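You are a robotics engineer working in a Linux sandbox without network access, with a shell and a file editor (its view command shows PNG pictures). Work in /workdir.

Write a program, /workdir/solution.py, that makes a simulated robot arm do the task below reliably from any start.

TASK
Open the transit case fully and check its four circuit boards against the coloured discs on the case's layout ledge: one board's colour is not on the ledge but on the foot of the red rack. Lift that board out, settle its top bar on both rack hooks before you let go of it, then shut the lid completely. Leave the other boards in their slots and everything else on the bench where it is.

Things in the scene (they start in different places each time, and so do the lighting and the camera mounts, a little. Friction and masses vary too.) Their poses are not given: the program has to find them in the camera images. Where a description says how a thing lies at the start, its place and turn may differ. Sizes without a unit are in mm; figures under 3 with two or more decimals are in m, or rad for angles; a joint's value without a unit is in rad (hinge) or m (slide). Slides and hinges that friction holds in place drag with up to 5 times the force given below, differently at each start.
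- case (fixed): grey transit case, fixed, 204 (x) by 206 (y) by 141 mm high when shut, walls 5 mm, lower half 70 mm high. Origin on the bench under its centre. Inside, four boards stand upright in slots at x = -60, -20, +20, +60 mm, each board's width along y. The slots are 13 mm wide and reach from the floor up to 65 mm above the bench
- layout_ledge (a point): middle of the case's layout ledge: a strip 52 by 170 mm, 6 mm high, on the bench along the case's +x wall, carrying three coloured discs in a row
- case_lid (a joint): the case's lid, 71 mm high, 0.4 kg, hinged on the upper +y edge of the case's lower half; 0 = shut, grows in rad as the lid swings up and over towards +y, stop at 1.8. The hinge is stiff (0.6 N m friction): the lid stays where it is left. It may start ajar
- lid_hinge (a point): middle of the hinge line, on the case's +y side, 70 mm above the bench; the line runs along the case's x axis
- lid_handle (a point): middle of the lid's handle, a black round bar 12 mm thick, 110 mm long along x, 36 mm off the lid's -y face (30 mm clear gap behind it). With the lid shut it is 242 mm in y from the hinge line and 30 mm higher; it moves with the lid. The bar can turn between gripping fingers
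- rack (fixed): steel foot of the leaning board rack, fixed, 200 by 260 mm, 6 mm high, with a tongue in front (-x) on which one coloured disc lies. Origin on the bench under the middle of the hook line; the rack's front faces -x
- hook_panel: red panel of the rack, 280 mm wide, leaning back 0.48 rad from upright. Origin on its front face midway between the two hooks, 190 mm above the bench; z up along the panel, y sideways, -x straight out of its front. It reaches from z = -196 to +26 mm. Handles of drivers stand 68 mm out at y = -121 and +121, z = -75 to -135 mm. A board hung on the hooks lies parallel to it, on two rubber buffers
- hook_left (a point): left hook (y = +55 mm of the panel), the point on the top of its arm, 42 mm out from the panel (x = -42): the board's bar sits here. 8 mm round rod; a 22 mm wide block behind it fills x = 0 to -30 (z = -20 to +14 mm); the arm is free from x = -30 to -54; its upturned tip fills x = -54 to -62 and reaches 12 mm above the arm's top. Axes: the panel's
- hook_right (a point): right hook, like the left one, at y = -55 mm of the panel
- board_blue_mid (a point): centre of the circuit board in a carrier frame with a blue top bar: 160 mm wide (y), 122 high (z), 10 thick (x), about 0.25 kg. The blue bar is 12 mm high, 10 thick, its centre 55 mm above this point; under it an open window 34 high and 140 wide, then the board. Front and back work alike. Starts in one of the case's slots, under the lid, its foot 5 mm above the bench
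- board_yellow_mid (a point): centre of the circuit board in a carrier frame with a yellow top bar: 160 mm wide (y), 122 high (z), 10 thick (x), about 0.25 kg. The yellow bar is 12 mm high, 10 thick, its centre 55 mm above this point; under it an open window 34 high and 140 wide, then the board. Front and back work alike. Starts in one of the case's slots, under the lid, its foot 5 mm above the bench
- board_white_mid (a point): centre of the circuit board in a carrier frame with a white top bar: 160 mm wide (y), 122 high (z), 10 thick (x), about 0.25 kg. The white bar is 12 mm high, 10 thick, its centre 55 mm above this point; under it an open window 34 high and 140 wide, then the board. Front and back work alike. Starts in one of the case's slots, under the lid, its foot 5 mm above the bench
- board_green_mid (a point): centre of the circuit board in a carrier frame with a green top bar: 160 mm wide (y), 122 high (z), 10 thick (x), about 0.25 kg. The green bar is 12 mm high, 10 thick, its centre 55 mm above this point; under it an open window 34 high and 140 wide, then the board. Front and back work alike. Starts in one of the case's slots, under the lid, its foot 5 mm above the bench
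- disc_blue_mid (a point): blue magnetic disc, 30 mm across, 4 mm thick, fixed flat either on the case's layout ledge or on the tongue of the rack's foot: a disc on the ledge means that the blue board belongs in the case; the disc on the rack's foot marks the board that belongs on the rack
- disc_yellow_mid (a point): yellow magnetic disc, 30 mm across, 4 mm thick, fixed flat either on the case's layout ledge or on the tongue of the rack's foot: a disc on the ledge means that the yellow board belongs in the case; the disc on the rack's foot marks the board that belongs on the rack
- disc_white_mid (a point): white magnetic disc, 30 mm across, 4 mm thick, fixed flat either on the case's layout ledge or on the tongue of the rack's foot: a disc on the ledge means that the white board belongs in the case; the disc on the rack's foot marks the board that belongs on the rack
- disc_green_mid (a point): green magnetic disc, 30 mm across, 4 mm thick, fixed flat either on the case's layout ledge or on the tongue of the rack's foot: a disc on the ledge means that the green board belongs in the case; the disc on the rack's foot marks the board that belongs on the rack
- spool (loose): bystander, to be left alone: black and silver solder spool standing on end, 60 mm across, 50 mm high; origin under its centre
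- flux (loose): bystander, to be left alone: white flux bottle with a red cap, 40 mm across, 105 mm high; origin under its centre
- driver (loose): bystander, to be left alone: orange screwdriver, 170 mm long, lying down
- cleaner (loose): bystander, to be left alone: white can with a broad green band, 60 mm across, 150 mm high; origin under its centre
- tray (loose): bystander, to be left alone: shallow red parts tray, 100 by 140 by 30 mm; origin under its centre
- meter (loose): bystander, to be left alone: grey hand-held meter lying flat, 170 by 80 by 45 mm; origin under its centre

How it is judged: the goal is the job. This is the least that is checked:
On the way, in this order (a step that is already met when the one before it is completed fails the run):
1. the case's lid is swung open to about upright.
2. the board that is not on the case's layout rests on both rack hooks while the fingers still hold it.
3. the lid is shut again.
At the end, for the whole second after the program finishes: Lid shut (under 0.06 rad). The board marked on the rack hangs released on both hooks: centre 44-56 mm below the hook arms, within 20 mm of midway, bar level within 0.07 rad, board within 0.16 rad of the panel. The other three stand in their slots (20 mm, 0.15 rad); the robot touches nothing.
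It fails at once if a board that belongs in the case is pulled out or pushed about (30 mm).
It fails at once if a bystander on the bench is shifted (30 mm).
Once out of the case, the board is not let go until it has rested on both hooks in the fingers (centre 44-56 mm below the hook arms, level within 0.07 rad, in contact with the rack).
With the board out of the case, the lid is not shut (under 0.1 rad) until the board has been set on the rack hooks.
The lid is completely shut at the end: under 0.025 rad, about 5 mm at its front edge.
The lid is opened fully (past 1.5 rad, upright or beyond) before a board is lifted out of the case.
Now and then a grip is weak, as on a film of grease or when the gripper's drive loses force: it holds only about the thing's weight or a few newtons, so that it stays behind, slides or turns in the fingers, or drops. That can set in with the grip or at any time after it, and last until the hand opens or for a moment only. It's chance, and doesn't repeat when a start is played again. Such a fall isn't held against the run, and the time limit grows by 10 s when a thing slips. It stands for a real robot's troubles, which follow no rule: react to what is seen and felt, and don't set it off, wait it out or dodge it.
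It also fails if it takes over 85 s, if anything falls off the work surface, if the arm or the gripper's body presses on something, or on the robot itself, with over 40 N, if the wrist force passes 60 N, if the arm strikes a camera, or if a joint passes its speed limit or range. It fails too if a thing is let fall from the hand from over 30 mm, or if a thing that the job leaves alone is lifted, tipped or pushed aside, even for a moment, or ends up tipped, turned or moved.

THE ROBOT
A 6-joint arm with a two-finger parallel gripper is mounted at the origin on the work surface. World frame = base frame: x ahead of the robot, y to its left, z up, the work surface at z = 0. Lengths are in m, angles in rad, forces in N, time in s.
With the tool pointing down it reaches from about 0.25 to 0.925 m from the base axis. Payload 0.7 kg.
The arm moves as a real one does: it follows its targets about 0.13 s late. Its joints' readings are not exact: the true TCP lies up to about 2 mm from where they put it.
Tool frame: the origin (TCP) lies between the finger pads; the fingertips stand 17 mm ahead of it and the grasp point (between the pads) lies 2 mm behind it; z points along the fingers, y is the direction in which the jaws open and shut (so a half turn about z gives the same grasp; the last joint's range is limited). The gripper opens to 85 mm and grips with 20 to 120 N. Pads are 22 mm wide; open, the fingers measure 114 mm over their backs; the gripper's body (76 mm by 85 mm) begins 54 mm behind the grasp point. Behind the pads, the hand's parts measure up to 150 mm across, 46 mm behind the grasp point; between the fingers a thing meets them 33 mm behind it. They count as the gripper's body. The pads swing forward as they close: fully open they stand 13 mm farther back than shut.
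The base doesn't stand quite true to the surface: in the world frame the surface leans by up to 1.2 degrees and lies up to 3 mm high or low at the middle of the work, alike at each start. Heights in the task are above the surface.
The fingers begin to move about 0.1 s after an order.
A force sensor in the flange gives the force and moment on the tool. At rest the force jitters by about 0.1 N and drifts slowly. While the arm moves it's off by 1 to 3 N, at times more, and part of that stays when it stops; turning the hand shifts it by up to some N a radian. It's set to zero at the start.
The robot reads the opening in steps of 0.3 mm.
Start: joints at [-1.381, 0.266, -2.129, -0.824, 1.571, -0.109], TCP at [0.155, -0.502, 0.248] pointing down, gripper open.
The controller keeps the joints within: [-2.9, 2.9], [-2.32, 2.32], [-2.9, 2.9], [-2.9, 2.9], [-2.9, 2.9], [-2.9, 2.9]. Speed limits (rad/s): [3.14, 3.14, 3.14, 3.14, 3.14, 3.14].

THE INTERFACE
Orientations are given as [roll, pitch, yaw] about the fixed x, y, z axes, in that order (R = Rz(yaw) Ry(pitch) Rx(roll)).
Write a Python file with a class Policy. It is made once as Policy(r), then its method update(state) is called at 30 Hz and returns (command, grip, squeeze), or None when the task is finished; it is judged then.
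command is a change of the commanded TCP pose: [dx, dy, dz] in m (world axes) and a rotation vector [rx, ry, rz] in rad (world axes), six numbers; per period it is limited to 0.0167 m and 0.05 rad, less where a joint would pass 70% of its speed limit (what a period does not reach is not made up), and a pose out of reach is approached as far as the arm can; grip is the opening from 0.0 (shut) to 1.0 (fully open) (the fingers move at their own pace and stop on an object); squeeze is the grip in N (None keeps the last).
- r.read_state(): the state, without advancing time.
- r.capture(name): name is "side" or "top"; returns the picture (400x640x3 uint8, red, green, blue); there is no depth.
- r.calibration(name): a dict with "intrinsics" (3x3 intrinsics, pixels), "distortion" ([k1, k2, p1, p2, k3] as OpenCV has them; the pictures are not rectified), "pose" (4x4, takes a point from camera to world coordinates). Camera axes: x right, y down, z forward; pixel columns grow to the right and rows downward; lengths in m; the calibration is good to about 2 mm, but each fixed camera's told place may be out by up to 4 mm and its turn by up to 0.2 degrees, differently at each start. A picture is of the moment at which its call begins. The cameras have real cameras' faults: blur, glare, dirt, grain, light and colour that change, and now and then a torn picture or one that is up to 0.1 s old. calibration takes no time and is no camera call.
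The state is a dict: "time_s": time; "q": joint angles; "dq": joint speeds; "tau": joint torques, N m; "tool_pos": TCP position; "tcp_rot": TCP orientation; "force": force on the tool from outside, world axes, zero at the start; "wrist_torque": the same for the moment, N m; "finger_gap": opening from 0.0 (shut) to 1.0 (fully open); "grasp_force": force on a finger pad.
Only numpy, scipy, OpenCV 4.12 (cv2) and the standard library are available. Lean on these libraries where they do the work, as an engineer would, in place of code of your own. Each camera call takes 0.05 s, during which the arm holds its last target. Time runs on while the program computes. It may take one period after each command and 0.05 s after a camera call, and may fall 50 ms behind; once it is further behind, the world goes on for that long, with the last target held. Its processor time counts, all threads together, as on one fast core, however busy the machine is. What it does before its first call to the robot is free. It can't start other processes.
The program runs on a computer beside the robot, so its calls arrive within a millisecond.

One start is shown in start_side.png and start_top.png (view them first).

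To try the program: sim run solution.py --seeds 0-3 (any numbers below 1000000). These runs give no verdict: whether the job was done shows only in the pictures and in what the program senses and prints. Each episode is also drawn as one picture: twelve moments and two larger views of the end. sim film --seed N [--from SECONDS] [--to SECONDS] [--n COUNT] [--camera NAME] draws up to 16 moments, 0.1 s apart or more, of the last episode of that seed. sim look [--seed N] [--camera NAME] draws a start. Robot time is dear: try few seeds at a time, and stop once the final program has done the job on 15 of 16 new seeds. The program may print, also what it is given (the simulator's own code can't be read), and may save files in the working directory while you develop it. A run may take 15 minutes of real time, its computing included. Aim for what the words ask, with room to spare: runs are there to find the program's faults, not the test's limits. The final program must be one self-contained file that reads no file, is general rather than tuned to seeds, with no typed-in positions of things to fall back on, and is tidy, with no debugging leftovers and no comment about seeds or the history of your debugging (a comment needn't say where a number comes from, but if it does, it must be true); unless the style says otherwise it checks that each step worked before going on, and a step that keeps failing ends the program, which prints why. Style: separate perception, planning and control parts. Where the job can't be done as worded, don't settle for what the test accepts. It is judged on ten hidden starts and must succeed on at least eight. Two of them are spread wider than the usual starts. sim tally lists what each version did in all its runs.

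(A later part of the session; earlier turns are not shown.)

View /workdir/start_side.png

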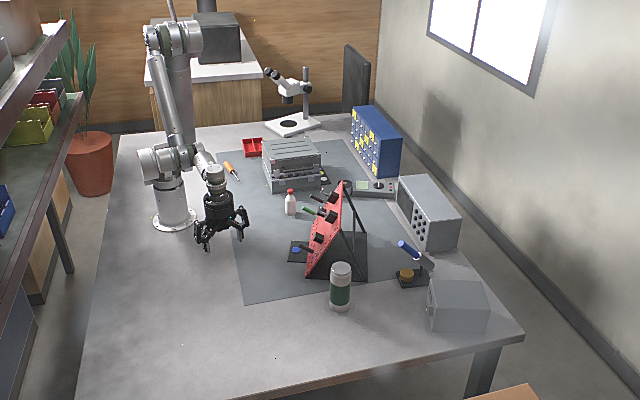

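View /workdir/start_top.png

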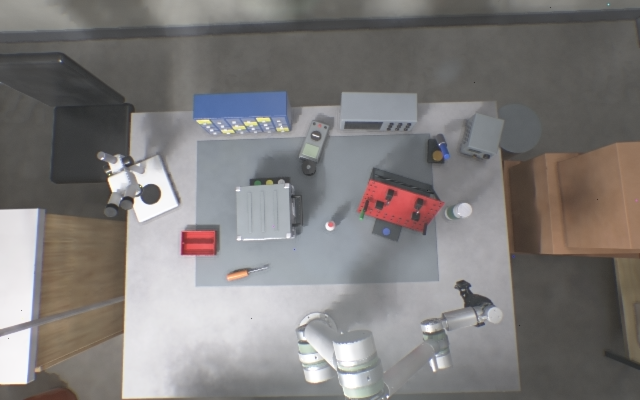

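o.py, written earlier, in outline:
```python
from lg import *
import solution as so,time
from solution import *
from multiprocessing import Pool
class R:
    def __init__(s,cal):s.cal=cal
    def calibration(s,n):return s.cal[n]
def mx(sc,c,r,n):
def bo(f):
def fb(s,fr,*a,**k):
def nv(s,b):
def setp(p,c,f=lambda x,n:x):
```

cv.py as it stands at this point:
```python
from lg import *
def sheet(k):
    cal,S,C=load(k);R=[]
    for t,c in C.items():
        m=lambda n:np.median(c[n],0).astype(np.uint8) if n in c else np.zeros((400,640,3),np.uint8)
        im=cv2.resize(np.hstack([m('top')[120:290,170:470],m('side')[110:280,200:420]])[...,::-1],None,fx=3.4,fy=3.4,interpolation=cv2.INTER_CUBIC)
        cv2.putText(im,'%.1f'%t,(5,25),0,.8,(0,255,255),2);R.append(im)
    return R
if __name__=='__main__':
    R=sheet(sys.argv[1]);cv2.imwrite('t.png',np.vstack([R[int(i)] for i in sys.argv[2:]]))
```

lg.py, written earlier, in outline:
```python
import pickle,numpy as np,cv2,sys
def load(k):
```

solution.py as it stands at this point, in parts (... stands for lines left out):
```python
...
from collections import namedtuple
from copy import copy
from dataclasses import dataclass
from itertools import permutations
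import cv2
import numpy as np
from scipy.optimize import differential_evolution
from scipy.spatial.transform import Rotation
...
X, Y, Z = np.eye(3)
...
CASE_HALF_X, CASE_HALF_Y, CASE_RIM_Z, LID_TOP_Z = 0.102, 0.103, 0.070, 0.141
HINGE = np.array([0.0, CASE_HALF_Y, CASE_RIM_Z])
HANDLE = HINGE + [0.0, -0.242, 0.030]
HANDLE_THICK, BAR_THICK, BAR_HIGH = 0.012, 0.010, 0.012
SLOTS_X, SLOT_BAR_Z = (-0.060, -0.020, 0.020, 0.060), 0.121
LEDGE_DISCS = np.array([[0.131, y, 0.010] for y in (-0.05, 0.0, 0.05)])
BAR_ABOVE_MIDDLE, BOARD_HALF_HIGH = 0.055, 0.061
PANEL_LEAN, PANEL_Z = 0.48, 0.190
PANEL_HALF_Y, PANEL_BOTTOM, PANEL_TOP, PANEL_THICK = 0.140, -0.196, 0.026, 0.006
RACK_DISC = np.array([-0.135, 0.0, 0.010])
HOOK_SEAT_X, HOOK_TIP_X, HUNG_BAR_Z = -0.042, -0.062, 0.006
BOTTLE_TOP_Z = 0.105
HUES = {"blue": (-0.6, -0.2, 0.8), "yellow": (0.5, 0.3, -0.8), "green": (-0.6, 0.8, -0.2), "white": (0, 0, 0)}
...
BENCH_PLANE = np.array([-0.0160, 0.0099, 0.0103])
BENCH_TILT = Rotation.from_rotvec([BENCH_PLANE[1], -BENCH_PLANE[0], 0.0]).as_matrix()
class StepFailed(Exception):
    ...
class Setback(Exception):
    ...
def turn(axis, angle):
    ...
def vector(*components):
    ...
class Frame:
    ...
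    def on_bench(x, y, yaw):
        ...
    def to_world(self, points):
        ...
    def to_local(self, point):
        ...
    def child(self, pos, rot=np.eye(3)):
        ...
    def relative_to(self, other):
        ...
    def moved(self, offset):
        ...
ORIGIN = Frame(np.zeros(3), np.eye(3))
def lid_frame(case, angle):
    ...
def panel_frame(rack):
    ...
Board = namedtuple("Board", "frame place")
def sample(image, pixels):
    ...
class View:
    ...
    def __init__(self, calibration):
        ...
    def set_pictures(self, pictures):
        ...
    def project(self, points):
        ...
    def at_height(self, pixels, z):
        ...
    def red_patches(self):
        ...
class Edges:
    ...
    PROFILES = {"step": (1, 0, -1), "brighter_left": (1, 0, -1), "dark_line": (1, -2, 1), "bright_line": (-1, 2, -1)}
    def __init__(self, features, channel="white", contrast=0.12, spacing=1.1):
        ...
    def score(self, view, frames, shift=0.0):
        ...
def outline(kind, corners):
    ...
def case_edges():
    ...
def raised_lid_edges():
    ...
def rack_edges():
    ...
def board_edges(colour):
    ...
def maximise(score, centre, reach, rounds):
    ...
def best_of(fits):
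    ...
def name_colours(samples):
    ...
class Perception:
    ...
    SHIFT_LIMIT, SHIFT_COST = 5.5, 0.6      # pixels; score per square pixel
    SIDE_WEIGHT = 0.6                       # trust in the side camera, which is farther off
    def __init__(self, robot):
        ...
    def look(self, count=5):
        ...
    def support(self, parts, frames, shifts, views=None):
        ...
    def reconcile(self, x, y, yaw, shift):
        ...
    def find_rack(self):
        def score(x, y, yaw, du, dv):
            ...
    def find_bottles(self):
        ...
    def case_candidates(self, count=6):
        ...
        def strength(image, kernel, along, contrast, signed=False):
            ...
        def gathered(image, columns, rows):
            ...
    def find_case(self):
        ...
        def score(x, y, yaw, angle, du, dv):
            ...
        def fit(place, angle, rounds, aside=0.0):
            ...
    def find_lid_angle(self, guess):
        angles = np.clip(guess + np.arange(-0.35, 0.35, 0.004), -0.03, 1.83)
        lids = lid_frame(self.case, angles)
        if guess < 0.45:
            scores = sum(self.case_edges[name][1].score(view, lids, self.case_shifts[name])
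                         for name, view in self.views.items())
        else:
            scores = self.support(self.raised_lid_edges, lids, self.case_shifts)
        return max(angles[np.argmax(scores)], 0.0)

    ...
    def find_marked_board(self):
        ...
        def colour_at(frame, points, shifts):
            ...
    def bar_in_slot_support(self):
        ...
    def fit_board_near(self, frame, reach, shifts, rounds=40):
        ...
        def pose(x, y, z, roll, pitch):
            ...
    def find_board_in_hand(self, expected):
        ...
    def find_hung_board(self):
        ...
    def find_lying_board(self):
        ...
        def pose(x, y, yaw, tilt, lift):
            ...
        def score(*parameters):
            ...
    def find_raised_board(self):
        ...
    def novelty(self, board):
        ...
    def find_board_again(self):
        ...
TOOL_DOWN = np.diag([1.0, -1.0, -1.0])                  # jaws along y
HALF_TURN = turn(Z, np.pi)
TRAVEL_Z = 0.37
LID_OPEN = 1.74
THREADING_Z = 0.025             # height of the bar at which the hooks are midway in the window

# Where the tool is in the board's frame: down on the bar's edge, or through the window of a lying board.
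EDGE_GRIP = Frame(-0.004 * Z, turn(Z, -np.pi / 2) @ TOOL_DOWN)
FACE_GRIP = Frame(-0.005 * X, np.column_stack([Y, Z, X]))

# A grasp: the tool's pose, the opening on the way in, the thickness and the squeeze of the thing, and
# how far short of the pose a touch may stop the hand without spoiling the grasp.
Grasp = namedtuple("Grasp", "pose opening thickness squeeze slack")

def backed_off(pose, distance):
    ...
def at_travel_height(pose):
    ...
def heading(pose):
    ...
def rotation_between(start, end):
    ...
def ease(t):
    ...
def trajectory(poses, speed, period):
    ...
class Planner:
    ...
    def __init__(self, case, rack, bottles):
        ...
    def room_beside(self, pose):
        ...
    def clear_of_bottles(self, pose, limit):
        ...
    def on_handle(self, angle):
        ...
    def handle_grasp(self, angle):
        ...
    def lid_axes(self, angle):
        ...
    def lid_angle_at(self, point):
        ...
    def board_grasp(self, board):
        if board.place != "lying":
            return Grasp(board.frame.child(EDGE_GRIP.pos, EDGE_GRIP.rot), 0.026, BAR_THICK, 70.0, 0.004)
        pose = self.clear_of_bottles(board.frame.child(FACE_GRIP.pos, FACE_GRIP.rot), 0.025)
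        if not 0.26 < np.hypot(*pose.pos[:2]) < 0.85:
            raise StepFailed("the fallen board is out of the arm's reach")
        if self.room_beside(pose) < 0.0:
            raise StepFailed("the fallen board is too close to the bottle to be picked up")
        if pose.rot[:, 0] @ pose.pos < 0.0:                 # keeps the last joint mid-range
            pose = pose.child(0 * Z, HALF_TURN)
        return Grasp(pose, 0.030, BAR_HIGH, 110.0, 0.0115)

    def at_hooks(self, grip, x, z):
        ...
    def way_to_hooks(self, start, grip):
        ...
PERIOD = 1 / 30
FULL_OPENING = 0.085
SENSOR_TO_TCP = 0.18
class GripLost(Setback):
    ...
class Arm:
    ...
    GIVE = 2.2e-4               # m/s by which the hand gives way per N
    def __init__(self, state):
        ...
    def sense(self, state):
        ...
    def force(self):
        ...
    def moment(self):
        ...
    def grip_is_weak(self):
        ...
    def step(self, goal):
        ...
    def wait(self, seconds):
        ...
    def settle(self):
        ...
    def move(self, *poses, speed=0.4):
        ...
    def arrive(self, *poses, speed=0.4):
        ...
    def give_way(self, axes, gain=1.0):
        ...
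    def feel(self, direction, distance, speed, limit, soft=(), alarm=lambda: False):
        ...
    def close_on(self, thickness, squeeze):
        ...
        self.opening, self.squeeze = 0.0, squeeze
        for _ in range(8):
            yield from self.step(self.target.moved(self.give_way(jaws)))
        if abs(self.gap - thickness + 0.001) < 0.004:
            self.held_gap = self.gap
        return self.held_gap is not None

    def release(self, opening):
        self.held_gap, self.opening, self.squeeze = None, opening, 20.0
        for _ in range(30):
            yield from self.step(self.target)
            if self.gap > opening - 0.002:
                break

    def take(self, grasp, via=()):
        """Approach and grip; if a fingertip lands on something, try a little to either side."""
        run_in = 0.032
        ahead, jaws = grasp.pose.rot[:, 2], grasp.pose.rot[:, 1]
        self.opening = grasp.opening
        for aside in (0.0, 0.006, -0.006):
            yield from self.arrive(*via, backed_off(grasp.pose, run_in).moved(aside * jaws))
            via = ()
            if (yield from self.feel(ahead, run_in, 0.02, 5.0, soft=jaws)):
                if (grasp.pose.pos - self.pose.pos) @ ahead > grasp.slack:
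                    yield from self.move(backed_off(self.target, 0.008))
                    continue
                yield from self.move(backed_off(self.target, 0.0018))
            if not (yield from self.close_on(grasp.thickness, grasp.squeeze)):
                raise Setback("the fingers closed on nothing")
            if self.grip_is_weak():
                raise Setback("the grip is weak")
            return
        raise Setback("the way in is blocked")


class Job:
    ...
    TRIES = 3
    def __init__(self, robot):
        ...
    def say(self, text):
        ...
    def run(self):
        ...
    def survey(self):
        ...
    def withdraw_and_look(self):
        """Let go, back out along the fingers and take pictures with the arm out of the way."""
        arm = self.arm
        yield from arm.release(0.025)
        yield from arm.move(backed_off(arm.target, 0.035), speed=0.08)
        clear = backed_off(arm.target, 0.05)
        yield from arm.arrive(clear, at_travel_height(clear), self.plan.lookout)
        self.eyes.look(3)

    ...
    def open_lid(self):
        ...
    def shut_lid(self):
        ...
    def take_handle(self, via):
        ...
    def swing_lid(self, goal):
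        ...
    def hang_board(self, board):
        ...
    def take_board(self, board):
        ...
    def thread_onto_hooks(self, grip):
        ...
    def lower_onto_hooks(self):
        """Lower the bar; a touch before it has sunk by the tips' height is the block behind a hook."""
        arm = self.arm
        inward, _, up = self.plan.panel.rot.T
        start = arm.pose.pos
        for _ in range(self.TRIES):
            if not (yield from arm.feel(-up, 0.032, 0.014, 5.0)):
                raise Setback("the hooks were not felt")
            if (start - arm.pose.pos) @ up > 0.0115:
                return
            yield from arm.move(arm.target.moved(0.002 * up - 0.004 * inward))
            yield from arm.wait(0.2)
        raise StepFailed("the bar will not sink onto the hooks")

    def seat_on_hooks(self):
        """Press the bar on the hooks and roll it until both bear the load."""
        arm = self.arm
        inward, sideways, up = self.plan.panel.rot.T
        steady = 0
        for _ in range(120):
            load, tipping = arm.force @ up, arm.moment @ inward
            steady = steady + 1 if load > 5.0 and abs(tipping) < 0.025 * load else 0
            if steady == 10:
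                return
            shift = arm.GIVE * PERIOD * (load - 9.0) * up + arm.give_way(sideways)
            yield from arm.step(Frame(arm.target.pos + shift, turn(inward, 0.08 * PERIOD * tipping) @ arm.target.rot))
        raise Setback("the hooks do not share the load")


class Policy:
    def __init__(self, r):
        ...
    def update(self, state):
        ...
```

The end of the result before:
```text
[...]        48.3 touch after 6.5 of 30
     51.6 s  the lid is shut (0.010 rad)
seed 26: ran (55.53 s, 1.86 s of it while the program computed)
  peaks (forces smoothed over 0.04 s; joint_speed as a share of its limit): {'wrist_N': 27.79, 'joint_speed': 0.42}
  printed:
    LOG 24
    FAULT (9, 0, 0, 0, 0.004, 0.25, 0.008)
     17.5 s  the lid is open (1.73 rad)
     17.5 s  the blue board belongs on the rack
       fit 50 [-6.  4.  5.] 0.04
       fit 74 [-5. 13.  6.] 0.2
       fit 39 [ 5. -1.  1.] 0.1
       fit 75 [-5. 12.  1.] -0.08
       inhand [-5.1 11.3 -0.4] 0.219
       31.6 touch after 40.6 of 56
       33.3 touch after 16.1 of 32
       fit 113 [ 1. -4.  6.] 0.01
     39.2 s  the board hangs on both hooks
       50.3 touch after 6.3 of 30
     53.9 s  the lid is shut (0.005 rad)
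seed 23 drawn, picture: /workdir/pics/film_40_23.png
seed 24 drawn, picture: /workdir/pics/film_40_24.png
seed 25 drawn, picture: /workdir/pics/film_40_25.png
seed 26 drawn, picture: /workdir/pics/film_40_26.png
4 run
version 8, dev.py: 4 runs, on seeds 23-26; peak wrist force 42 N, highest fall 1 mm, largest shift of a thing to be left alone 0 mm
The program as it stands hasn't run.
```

```bash
cd /workdir; cat > q.py <<'E'
from o import *
cal,S,C=load(25);C=list(C.values());p=Perception(R(cal));setp(p,C[0]);pf=panel_frame(p.find_rack())
for i in range(0,len(S['q']),4):
  t=S['time_s'][i]
  if 30.6<t<33.2 or 39.5<t:
    F=S['force'][i]-S['zero'][i];Rr=Rotation.from_euler('xyz',S['tcp_rot'][i]).as_matrix()
    print('%.2f'%t,(pf.to_local(S['tool_pos'][i])*1e3).round(1),(F@pf.rot).round(1),(S['wrist_torque'][i]@pf.rot).round(2),(Rr[:,2]@pf.rot).round(3),round(S['finger_gap'][i]*85,1))
cal,S,C=load(26);T=list(C);C=list(C.values());p=Perception(R(cal));setp(p,C[0]);p.find_rack();c,a=p.find_case();pl=Planner(c,p.rack,[]);print(T)
for t in(45.5,45.8,46,46.3,52,56.3,63,65):
  i=np.searchsorted(S['time_s'],t);print(t,pl.lid_angle_at(S['tool_pos'][i]))
for c in C[4:6]:setp(p,c);print([p.find_lid_angle(g) for g in (.3,.44,.46,.6,.8)])
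from cv import sheet
cv2.imwrite('t.png',np.vstack(sheet(26)[4:6]))
E
python3 q.py
```

View /workdir/t.png

```text
30.65 [-35.8   0.   21.1] [-0.6 -0.3 -0.3] [ 0.   -0.35 -0.06] [-0.  0. -1.] 8.8
30.78 [-33.6  -0.1  21.1] [-2.7 -0.3  1.5] [0.01 0.25 0.1 ] [-0.001 -0.001 -1.   ] 8.8
30.92 [-32.   -0.2  21. ] [-4.5 -0.2  2. ] [-0.01  0.64  0.22] [-0.001 -0.001 -1.   ] 8.8
31.05 [-33.5   0.4  21.2] [-1.8 -0.7  0.8] [-0.21  0.15  0.09] [-0.    -0.001 -1.   ] 8.8
31.18 [-37.9   2.3  21.2] [0.6 0.2 0.3] [ 0.05 -0.41 -0.1 ] [ 0.001 -0.001 -1.   ] 8.8
31.32 [-39.8   1.9  19.6] [0.4 0.1 0.3] [ 0.01 -0.42 -0.09] [ 0.001 -0.    -1.   ] 8.8
31.45 [-40.7   0.9  17.4] [0.3 0.  0.5] [ 0.01 -0.43 -0.09] [ 0.  0. -1.] 8.8
31.58 [-41.3   0.4  15.5] [ 0.5 -0.1  0.1] [ 0.01 -0.44 -0.09] [ 0.  0. -1.] 8.8
31.72 [-41.6   0.1  13.8] [ 0.6 -0.2 -0.1] [ 0.   -0.43 -0.1 ] [ 0.  0. -1.] 8.8
31.85 [-41.8   0.   12.2] [0.6 0.1 0.4] [ 0.01 -0.44 -0.09] [ 0.001 -0.    -1.   ] 8.8
31.98 [-42.    0.   10.6] [ 0.5 -0.1  0.4] [ 0.02 -0.43 -0.09] [ 0.001 -0.001 -1.   ] 8.8
32.12 [-42.2   0.    9.1] [0.3 0.2 0.5] [ 0.01 -0.43 -0.1 ] [ 0.002 -0.001 -1.   ] 8.8
32.25 [-42.3   0.    7.6] [-0.   0.5  0.1] [ 0.02 -0.43 -0.08] [ 0.003 -0.001 -1.   ] 8.8
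32.38 [-42.4  -0.    6. ] [-0.1  0.1  0.4] [ 0.01 -0.43 -0.09] [ 0.003 -0.001 -1.   ] 8.8
32.52 [-41.9  -0.2   3.9] [-1.2  0.4  2.4] [ 0.02 -0.22 -0.09] [ 0.003 -0.001 -1.   ] 21.8
32.65 [-41.8  -0.    1.9] [-1.3 -0.2  2.3] [ 0.02 -0.23 -0.09] [ 0.001 -0.    -1.   ] 22.1
32.78 [-41.7  -0.    1.4] [-0.8 -0.3  2.4] [ 0.02 -0.21 -0.09] [ 0. -0. -1.] 22.1
32.92 [-41.7  -0.    1.3] [-0.9 -0.3  2.2] [ 0.01 -0.21 -0.09] [ 0. -0. -1.] 22.1
33.05 [-41.7  -0.    1.2] [-0.8 -0.3  2. ] [ 0.02 -0.21 -0.1 ] [ 0. -0. -1.] 22.1
33.18 [-41.7  -0.    1.2] [-0.8 -0.3  2.3] [ 0.02 -0.21 -0.1 ] [-0. -0. -1.] 22.1
39.54 [-39.1  -0.4  26.2] [-0.2  0.2 -0.3] [ 0.02 -0.22 -0.08] [-0.001  0.001 -1.   ] 26.1
39.67 [-39.1  -0.4  23.6] [ 0.2  0.4 -0.5] [ 0.01 -0.21 -0.08] [-0.001  0.001 -1.   ] 26.1
39.81 [-39.1  -0.4  20.9] [-0.1  0.2 -0.4] [ 0.02 -0.22 -0.09] [-0.001  0.001 -1.   ] 26.1
39.94 [-39.1  -0.4  18.2] [-0.2 -0.2  0.1] [ 0.02 -0.2  -0.1 ] [-0.001  0.001 -1.   ] 26.1
40.08 [-39.1  -0.4  15.6] [ 0.2 -0.2 -0.1] [ 0.02 -0.21 -0.1 ] [-0.001  0.001 -1.   ] 26.1
40.21 [-39.1  -0.4  12.9] [-0.  0.  0.] [ 0.02 -0.22 -0.08] [-0.001  0.001 -1.   ] 26.1
40.34 [-39.1  -0.4  10.2] [ 0.2  0.1 -0.1] [ 0.01 -0.22 -0.09] [-0.001  0.001 -1.   ] 26.1
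40.48 [-39.1  -0.4   7.6] [0.2 0.1 0.2] [ 0.01 -0.22 -0.08] [-0.001  0.001 -1.   ] 26.1
40.61 [-39.1  -0.4   4.9] [ 0.2 -0.1  0.2] [ 0.02 -0.22 -0.08] [-0.001  0.001 -1.   ] 26.1
40.74 [-39.1  -0.4   2.3] [0.2 0.1 0. ] [ 0.01 -0.23 -0.09] [-0.001  0.001 -1.   ] 26.1
40.88 [-39.1  -0.4   1.1] [-0.1  0.  -0.3] [ 0.01 -0.22 -0.08] [-0.002  0.001 -1.   ] 26.1
41.01 [-39.1  -0.4   1.1] [-0.   0.  -0.3] [ 0.01 -0.21 -0.08] [-0.001  0.001 -1.   ] 23.1
41.14 [-39.1  -0.4   1.1] [ 0.1  0.2 -0.2] [ 0.01 -0.22 -0.09] [-0.001  0.001 -1.   ] 19.1
41.27 [-39.   -0.5   1.2] [ 0.5 -0.   0.7] [ 0.03 -0.33 -0.08] [-0.001  0.001 -1.   ] 15.0
41.41 [-39.   -0.5   1.2] [ 0.3 -0.1  0.5] [ 0.02 -0.32 -0.08] [-0.001  0.    -1.   ] 11.0
41.54 [-38.9  -0.5   1.2] [ 1.2 -0.1  0.5] [ 0.02 -0.46 -0.09] [-0.001  0.    -1.   ] 9.5
41.67 [-38.9  -0.5   1.3] [0.7 0.4 0.8] [ 0.06 -0.36 -0.09] [-0.001  0.    -1.   ] 8.8
41.81 [-38.9  -0.5   1.2] [ 0.7  0.  -0.3] [ 0.02 -0.4  -0.1 ] [-0.001  0.    -1.   ] 9.3
41.94 [-38.9  -0.5   1.2] [ 0.8 -0.1 -0.2] [ 0.03 -0.4  -0.09] [-0.001  0.    -1.   ] 9.3
42.08 [-39.   -0.5   1.2] [ 1.4 -1.   1. ] [-0.08 -0.53 -0.09] [-0.001  0.    -1.   ] 9.3
42.21 [-39.   -0.5   1.2] [ 1.4 -0.7  2. ] [-0.1  -0.56 -0.11] [-0.001  0.    -1.   ] 9.3
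42.34 [-38.9  -0.5   1.1] [ 0.3 -0.5  4.6] [-0.04 -0.35 -0.1 ] [-0.  0. -1.] 9.3
42.48 [-39.   -0.5   1. ] [2.  1.1 5. ] [ 0.14 -0.64 -0.09] [-0.     0.001 -1.   ] 9.3
42.61 [-39.   -0.6   0.8] [2.8 0.6 4.6] [ 0.08 -0.78 -0.08] [ 0.     0.001 -1.   ] 9.3
42.74 [-39.   -0.6   0.2] [2.6 0.1 4.5] [ 0.   -0.72 -0.1 ] [-0.001  0.002 -1.   ] 9.3
42.88 [-39.   -0.6  -0.1] [ 2.6 -0.2  4.6] [-0.01 -0.73 -0.09] [-0.001  0.002 -1.   ] 9.3
43.01 [-39.   -0.6  -0.2] [ 2.8 -0.4  4.4] [-0.06 -0.72 -0.09] [-0.001  0.002 -1.   ] 9.3
43.14 [-39.1  -0.5  -0.4] [ 2.8 -0.4  4.7] [-0.07 -0.71 -0.09] [-0.001  0.002 -1.   ] 9.3
43.27 [-39.1  -0.5  -0.5] [ 2.5 -0.7  4.5] [-0.07 -0.7  -0.09] [-0.001  0.003 -1.   ] 9.3
43.41 [-39.1  -0.4  -0.7] [ 2.4 -0.7  4.6] [-0.08 -0.68 -0.1 ] [-0.001  0.003 -1.   ] 9.3
43.54 [-39.1  -0.4  -0.7] [ 2.4 -0.6  4.2] [-0.06 -0.64 -0.11] [-0.001  0.003 -1.   ] 9.3
43.67 [-39.1  -0.4  -0.9] [ 1.  -0.3  4.5] [-0.01 -0.49 -0.1 ] [-0.001  0.004 -1.   ] 9.3
43.81 [-39.1  -0.4  -1.4] [ 1.  -0.7  4.3] [-0.04 -0.46 -0.12] [-0.002  0.004 -1.   ] 9.3
43.94 [-39.1  -0.3  -1.5] [ 1.1 -0.4  4.3] [-0.01 -0.46 -0.11] [-0.002  0.005 -1.   ] 9.3
44.08 [-39.1  -0.3  -1.5] [ 1.2 -0.1  4.4] [-0.   -0.45 -0.1 ] [-0.002  0.005 -1.   ] 9.3
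44.21 [-39.1  -0.3  -1.6] [ 0.8 -0.3  4.6] [ 0.02 -0.41 -0.11] [-0.002  0.006 -1.   ] 9.3
44.34 [-39.1  -0.4  -1.6] [ 0.5 -0.3  4.8] [ 0.04 -0.39 -0.1 ] [-0.001  0.006 -1.   ] 9.3
44.48 [-39.1  -0.4  -1.7] [ 0.8 -0.1  4.1] [ 0.06 -0.39 -0.12] [-0.001  0.007 -1.   ] 9.3
44.61 [-39.1  -0.4  -1.8] [-0.2  0.5  4.5] [ 0.11 -0.24 -0.1 ] [-0.001  0.007 -1.   ] 9.3
44.74 [-39.1  -0.5  -2.1] [ 0.4 -0.2  4.5] [ 0.01 -0.32 -0.1 ] [-0.001  0.008 -1.   ] 9.3
44.88 [-39.1  -0.4  -2.4] [ 0.8 -0.4  4.2] [-0.03 -0.41 -0.1 ] [-0.002  0.008 -1.   ] 9.3
45.01 [-39.1  -0.4  -2.4] [ 0.7 -0.5  4.5] [-0.01 -0.38 -0.09] [-0.002  0.009 -1.   ] 9.3
45.14 [-39.1  -0.4  -2.5] [ 1.  -0.5  4.4] [-0.02 -0.42 -0.1 ] [-0.001  0.009 -1.   ] 9.3
45.27 [-39.1  -0.4  -2.6] [ 0.9 -0.4  4.5] [-0.03 -0.44 -0.1 ] [-0.001  0.009 -1.   ] 9.3
45.41 [-39.1  -0.4  -2.6] [ 1.6 -0.5  4.6] [-0.03 -0.49 -0.1 ] [-0.001  0.01  -1.   ] 9.3
45.54 [-39.1  -0.4  -2.7] [ 1.7 -0.3  4.4] [-0.03 -0.54 -0.09] [-0.001  0.01  -1.   ] 9.3
45.67 [-39.1  -0.4  -2.8] [ 0.8 -0.1  4.4] [ 0.02 -0.4  -0.1 ] [-0.001  0.01  -1.   ] 9.3
45.81 [-39.1  -0.4  -3.3] [ 0.9 -0.3  4.2] [-0.02 -0.38 -0.1 ] [-0.002  0.011 -1.   ] 9.3
45.94 [-39.1  -0.4  -3.4] [ 1.1 -0.4  4.5] [-0.   -0.44 -0.1 ] [-0.002  0.011 -1.   ] 9.3
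[0.0, 17.625, 28.325, 37.5167, 48.9833, 59.4167, 71.65]
45.5 0.8686650636934559
45.8 0.6837046298444511
46 0.5620571802756065
46.3 0.47034873504134855
52 0.6093398072245212
56.3 0.6123100690595462
63 0.4872386227753951
65 0.41060099195905586
[np.float64(0.5100000000000005), np.float64(0.5100000000000005), np.float64(0.5740000000000005), np.float64(0.5740000000000003), np.float64(0.5740000000000002)]
[np.float64(0.4780000000000005), np.float64(0.47800000000000037), np.float64(0.47000000000000036), np.float64(0.4700000000000002), np.float64(0.4700000000000001)]
```

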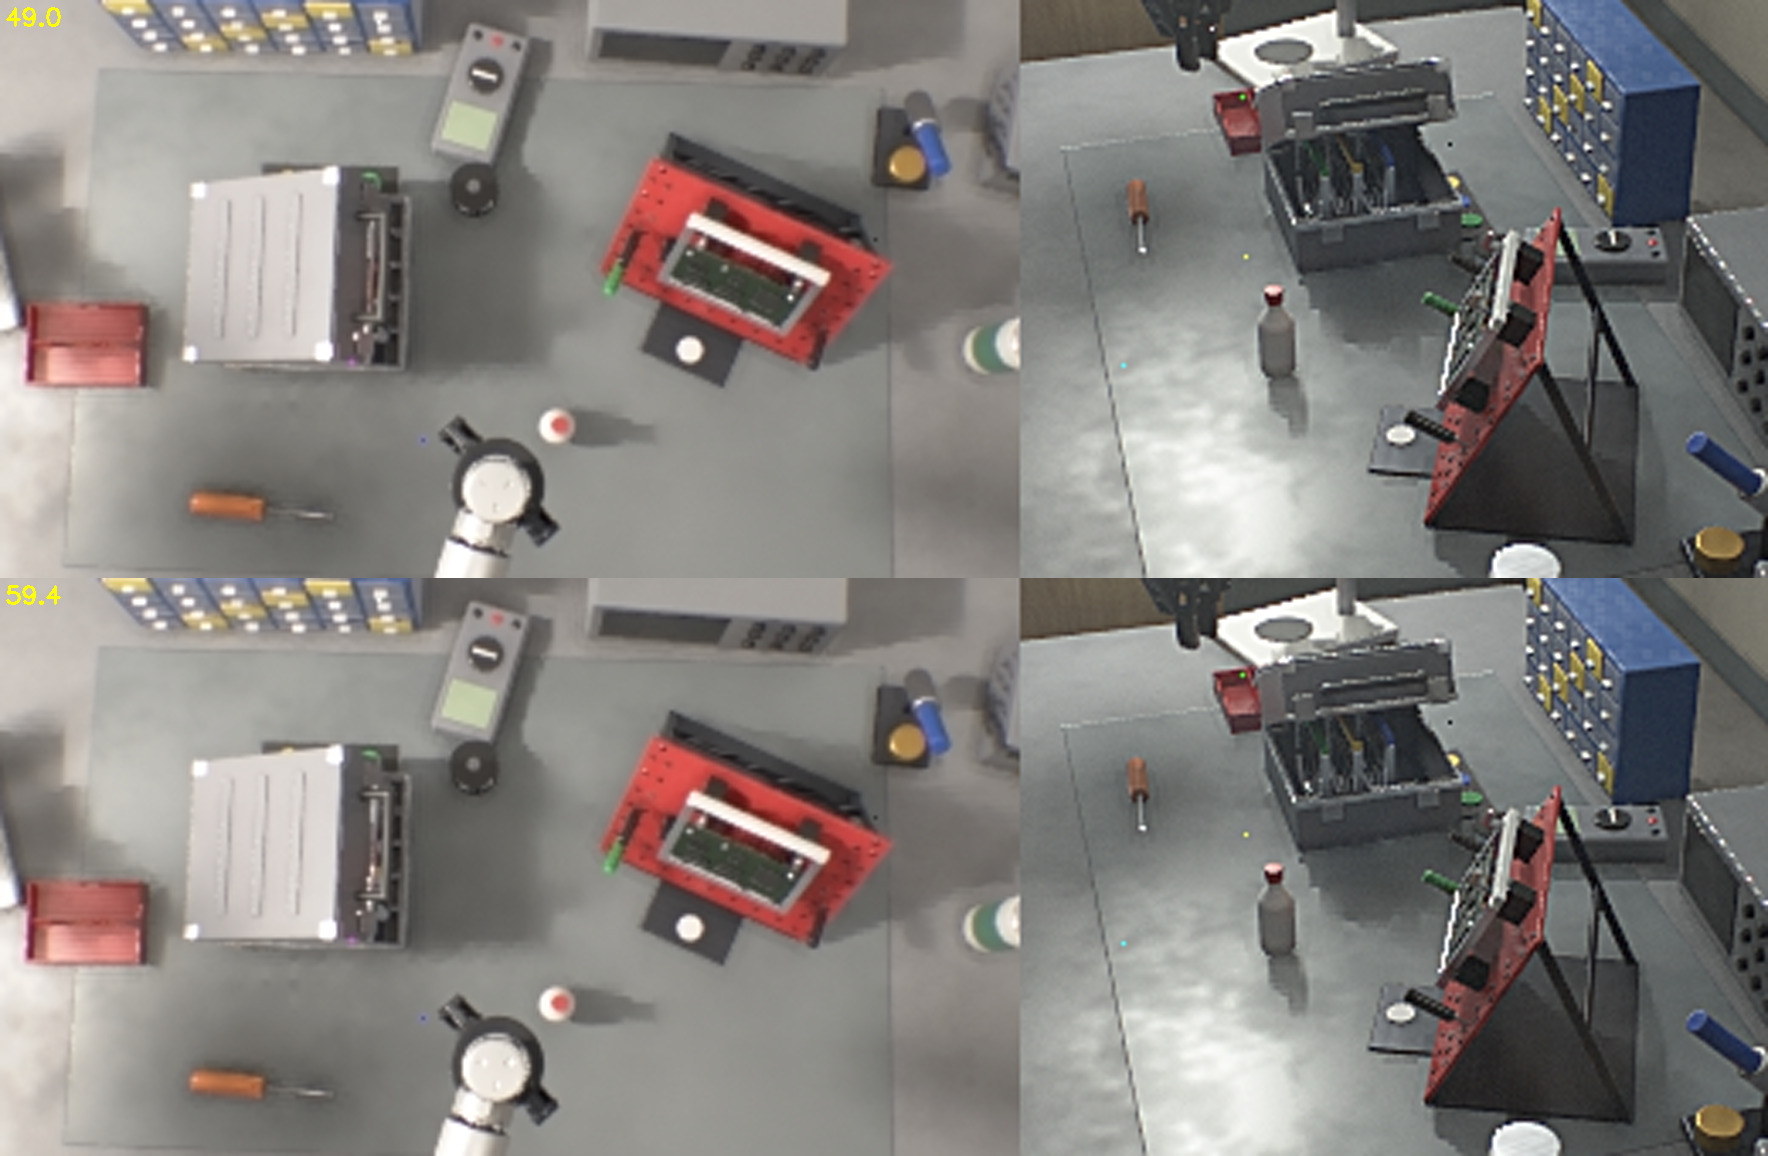

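```bash
cd /workdir; python3 - <<'E'
from lg import *
_,S,_=load(25);m=(S['time_s']>41.3)&(S['time_s']<42.3);print(np.c_[S['time_s'],S['grasp_force'],S['sq'],S['finger_gap']*85][m].round(1).T)
for k in range(27):
    _,S,_=load(k);w=(S['sq']>30)&(S['grasp_force']<.5*S['sq'])&(abs(S['finger_gap']*85-9.5)<2)&(S['op']==0)
    if w.sum()>5:print(k,S['time_s'][w][[0,-1]],S['grasp_force'][w][-1])
s=open('solution.py').read()
def rep(a,b):
    global s
    assert s.count(a)==1,a
    s=s.replace(a,b)
rep('''        if guess < 0.45:
            scores = sum(self.case_edges[name][1].score(view, lids, self.case_shifts[name])
                         for name, view in self.views.items())
        else:
            scores = self.support(self.raised_lid_edges, lids, self.case_shifts)
''','''        scores = self.support(self.raised_lid_edges, lids, self.case_shifts) if guess > 0.3 else 0.0
        for name, sees_top_up_to in (("top", 1.25), ("side", 0.5)):
            if guess < sees_top_up_to:
                scores += self.case_edges[name][1].score(self.views[name], lids, self.case_shifts[name])
''')
rep("EDGE_GRIP = Frame(-0.004 * Z, turn(Z, -np.pi / 2) @ TOOL_DOWN)","EDGE_GRIP = Frame(0.0 * Z, turn(Z, -np.pi / 2) @ TOOL_DOWN)")
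rep('''        if board.place != "lying":
            return Grasp(board.frame.child(EDGE_GRIP.pos, EDGE_GRIP.rot), 0.026, BAR_THICK, 70.0, 0.004)
''','''        if board.place != "lying":
            shallower = 0.004 if board.place == "hooks" else 0.0    # keeps the open knuckles off the panel
            pose = backed_off(board.frame.child(EDGE_GRIP.pos, EDGE_GRIP.rot), shallower)
            return Grasp(pose, 0.026, BAR_THICK, 70.0, 0.004)
''')
a=s.index("    def release(self");b=s.index("    def take(self")
s=s[:a]+'''    def release(self):
        """Open just enough to leave the thing, pausing and giving way if a finger's back touches something."""
        jaws = self.target.rot[:, 1]
        self.held_gap, self.opening, self.squeeze = None, self.gap, 20.0
        wanted = max(self.gap, 0.021)
        for _ in range(40):
            if self.gap > wanted - 0.001:
                break
            if self.state["grasp_force"] > 2.0 or np.linalg.norm(self.force) < 10.0:
                self.opening = min(self.opening + 0.001, wanted)
            yield from self.step(self.target.moved(self.give_way(jaws)))

'''+s[b:]
rep("arm.release(0.025)","arm.release()")
rep('''            if not (yield from arm.feel(-up, 0.032, 0.014, 5.0)):
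''','''            if not (yield from arm.feel(-up, 0.028, 0.014, 4.0)):
''')
rep('''        steady = 0
        for _ in range(120):
''','''        start, steady = arm.pose.pos, 0
        for _ in range(120):
            if arm.grip_is_weak() or (start - arm.pose.pos) @ up > 0.02 * abs(arm.pose.rot[:, 2] @ sideways) + 0.004:
                raise Setback("the bar slides in the fingers")
''')
open('solution.py','w').write(s)
E
python3 q.py | tail -2; python3 o.py 18 19
```

```text
[[41.3 41.3 41.4 41.4 41.4 41.5 41.5 41.5 41.6 41.6 41.6 41.7 41.7 41.7 41.8 41.8 41.8 41.9 41.9 41.9 42.  42.  42.  42.1 42.1 42.1 42.2 42.2 42.2 42.3]
 [ 0.4  0.4  0.4  0.3  5.8 19.4 22.7 20.7 21.5 69.5 69.9 69.9 69.9 58.3 47.6 45.1 44.3 44.2 44.1 44.1 44.1 44.1 44.1 44.1 44.1 44.1 44.1 44.1 44.1 44.1]
 [20.  20.  20.  20.  20.  20.  20.  20.  70.  70.  70.  70.  70.  70.  70.  70.  70.  70.  70.  70.  70.  70.  70.  70.  70.  70.  70.  70.  70.  70. ]
 [14.  13.  12.  11.  10.3  9.5  9.5  9.5  9.5  8.8  8.8  8.8  8.8  9.   9.3  9.3  9.3  9.3  9.3  9.3  9.3  9.3  9.3  9.3  9.3  9.3  9.3  9.3  9.3  9.3]]
[np.float64(0.5100000000000005), np.float64(0.5020000000000004), np.float64(0.5020000000000004), np.float64(0.5060000000000002), np.float64(0.5060000000000001)]
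[np.float64(0.4780000000000005), np.float64(0.47400000000000037), np.float64(0.47400000000000037), np.float64(0.4780000000000002), np.float64(0.4780000000000001)]
18 t1.6 [ 0.6233 -0.3099] [0.5384 0.1684] a0.118 [306, 435] bottles[[0.7, -0.64], [-0.72, 0.85], [-0.27, 0.15], [-0.16, -0.23], [-0.72, 0.9]] lid 0.9340000000000004 0.9340000000000005
```

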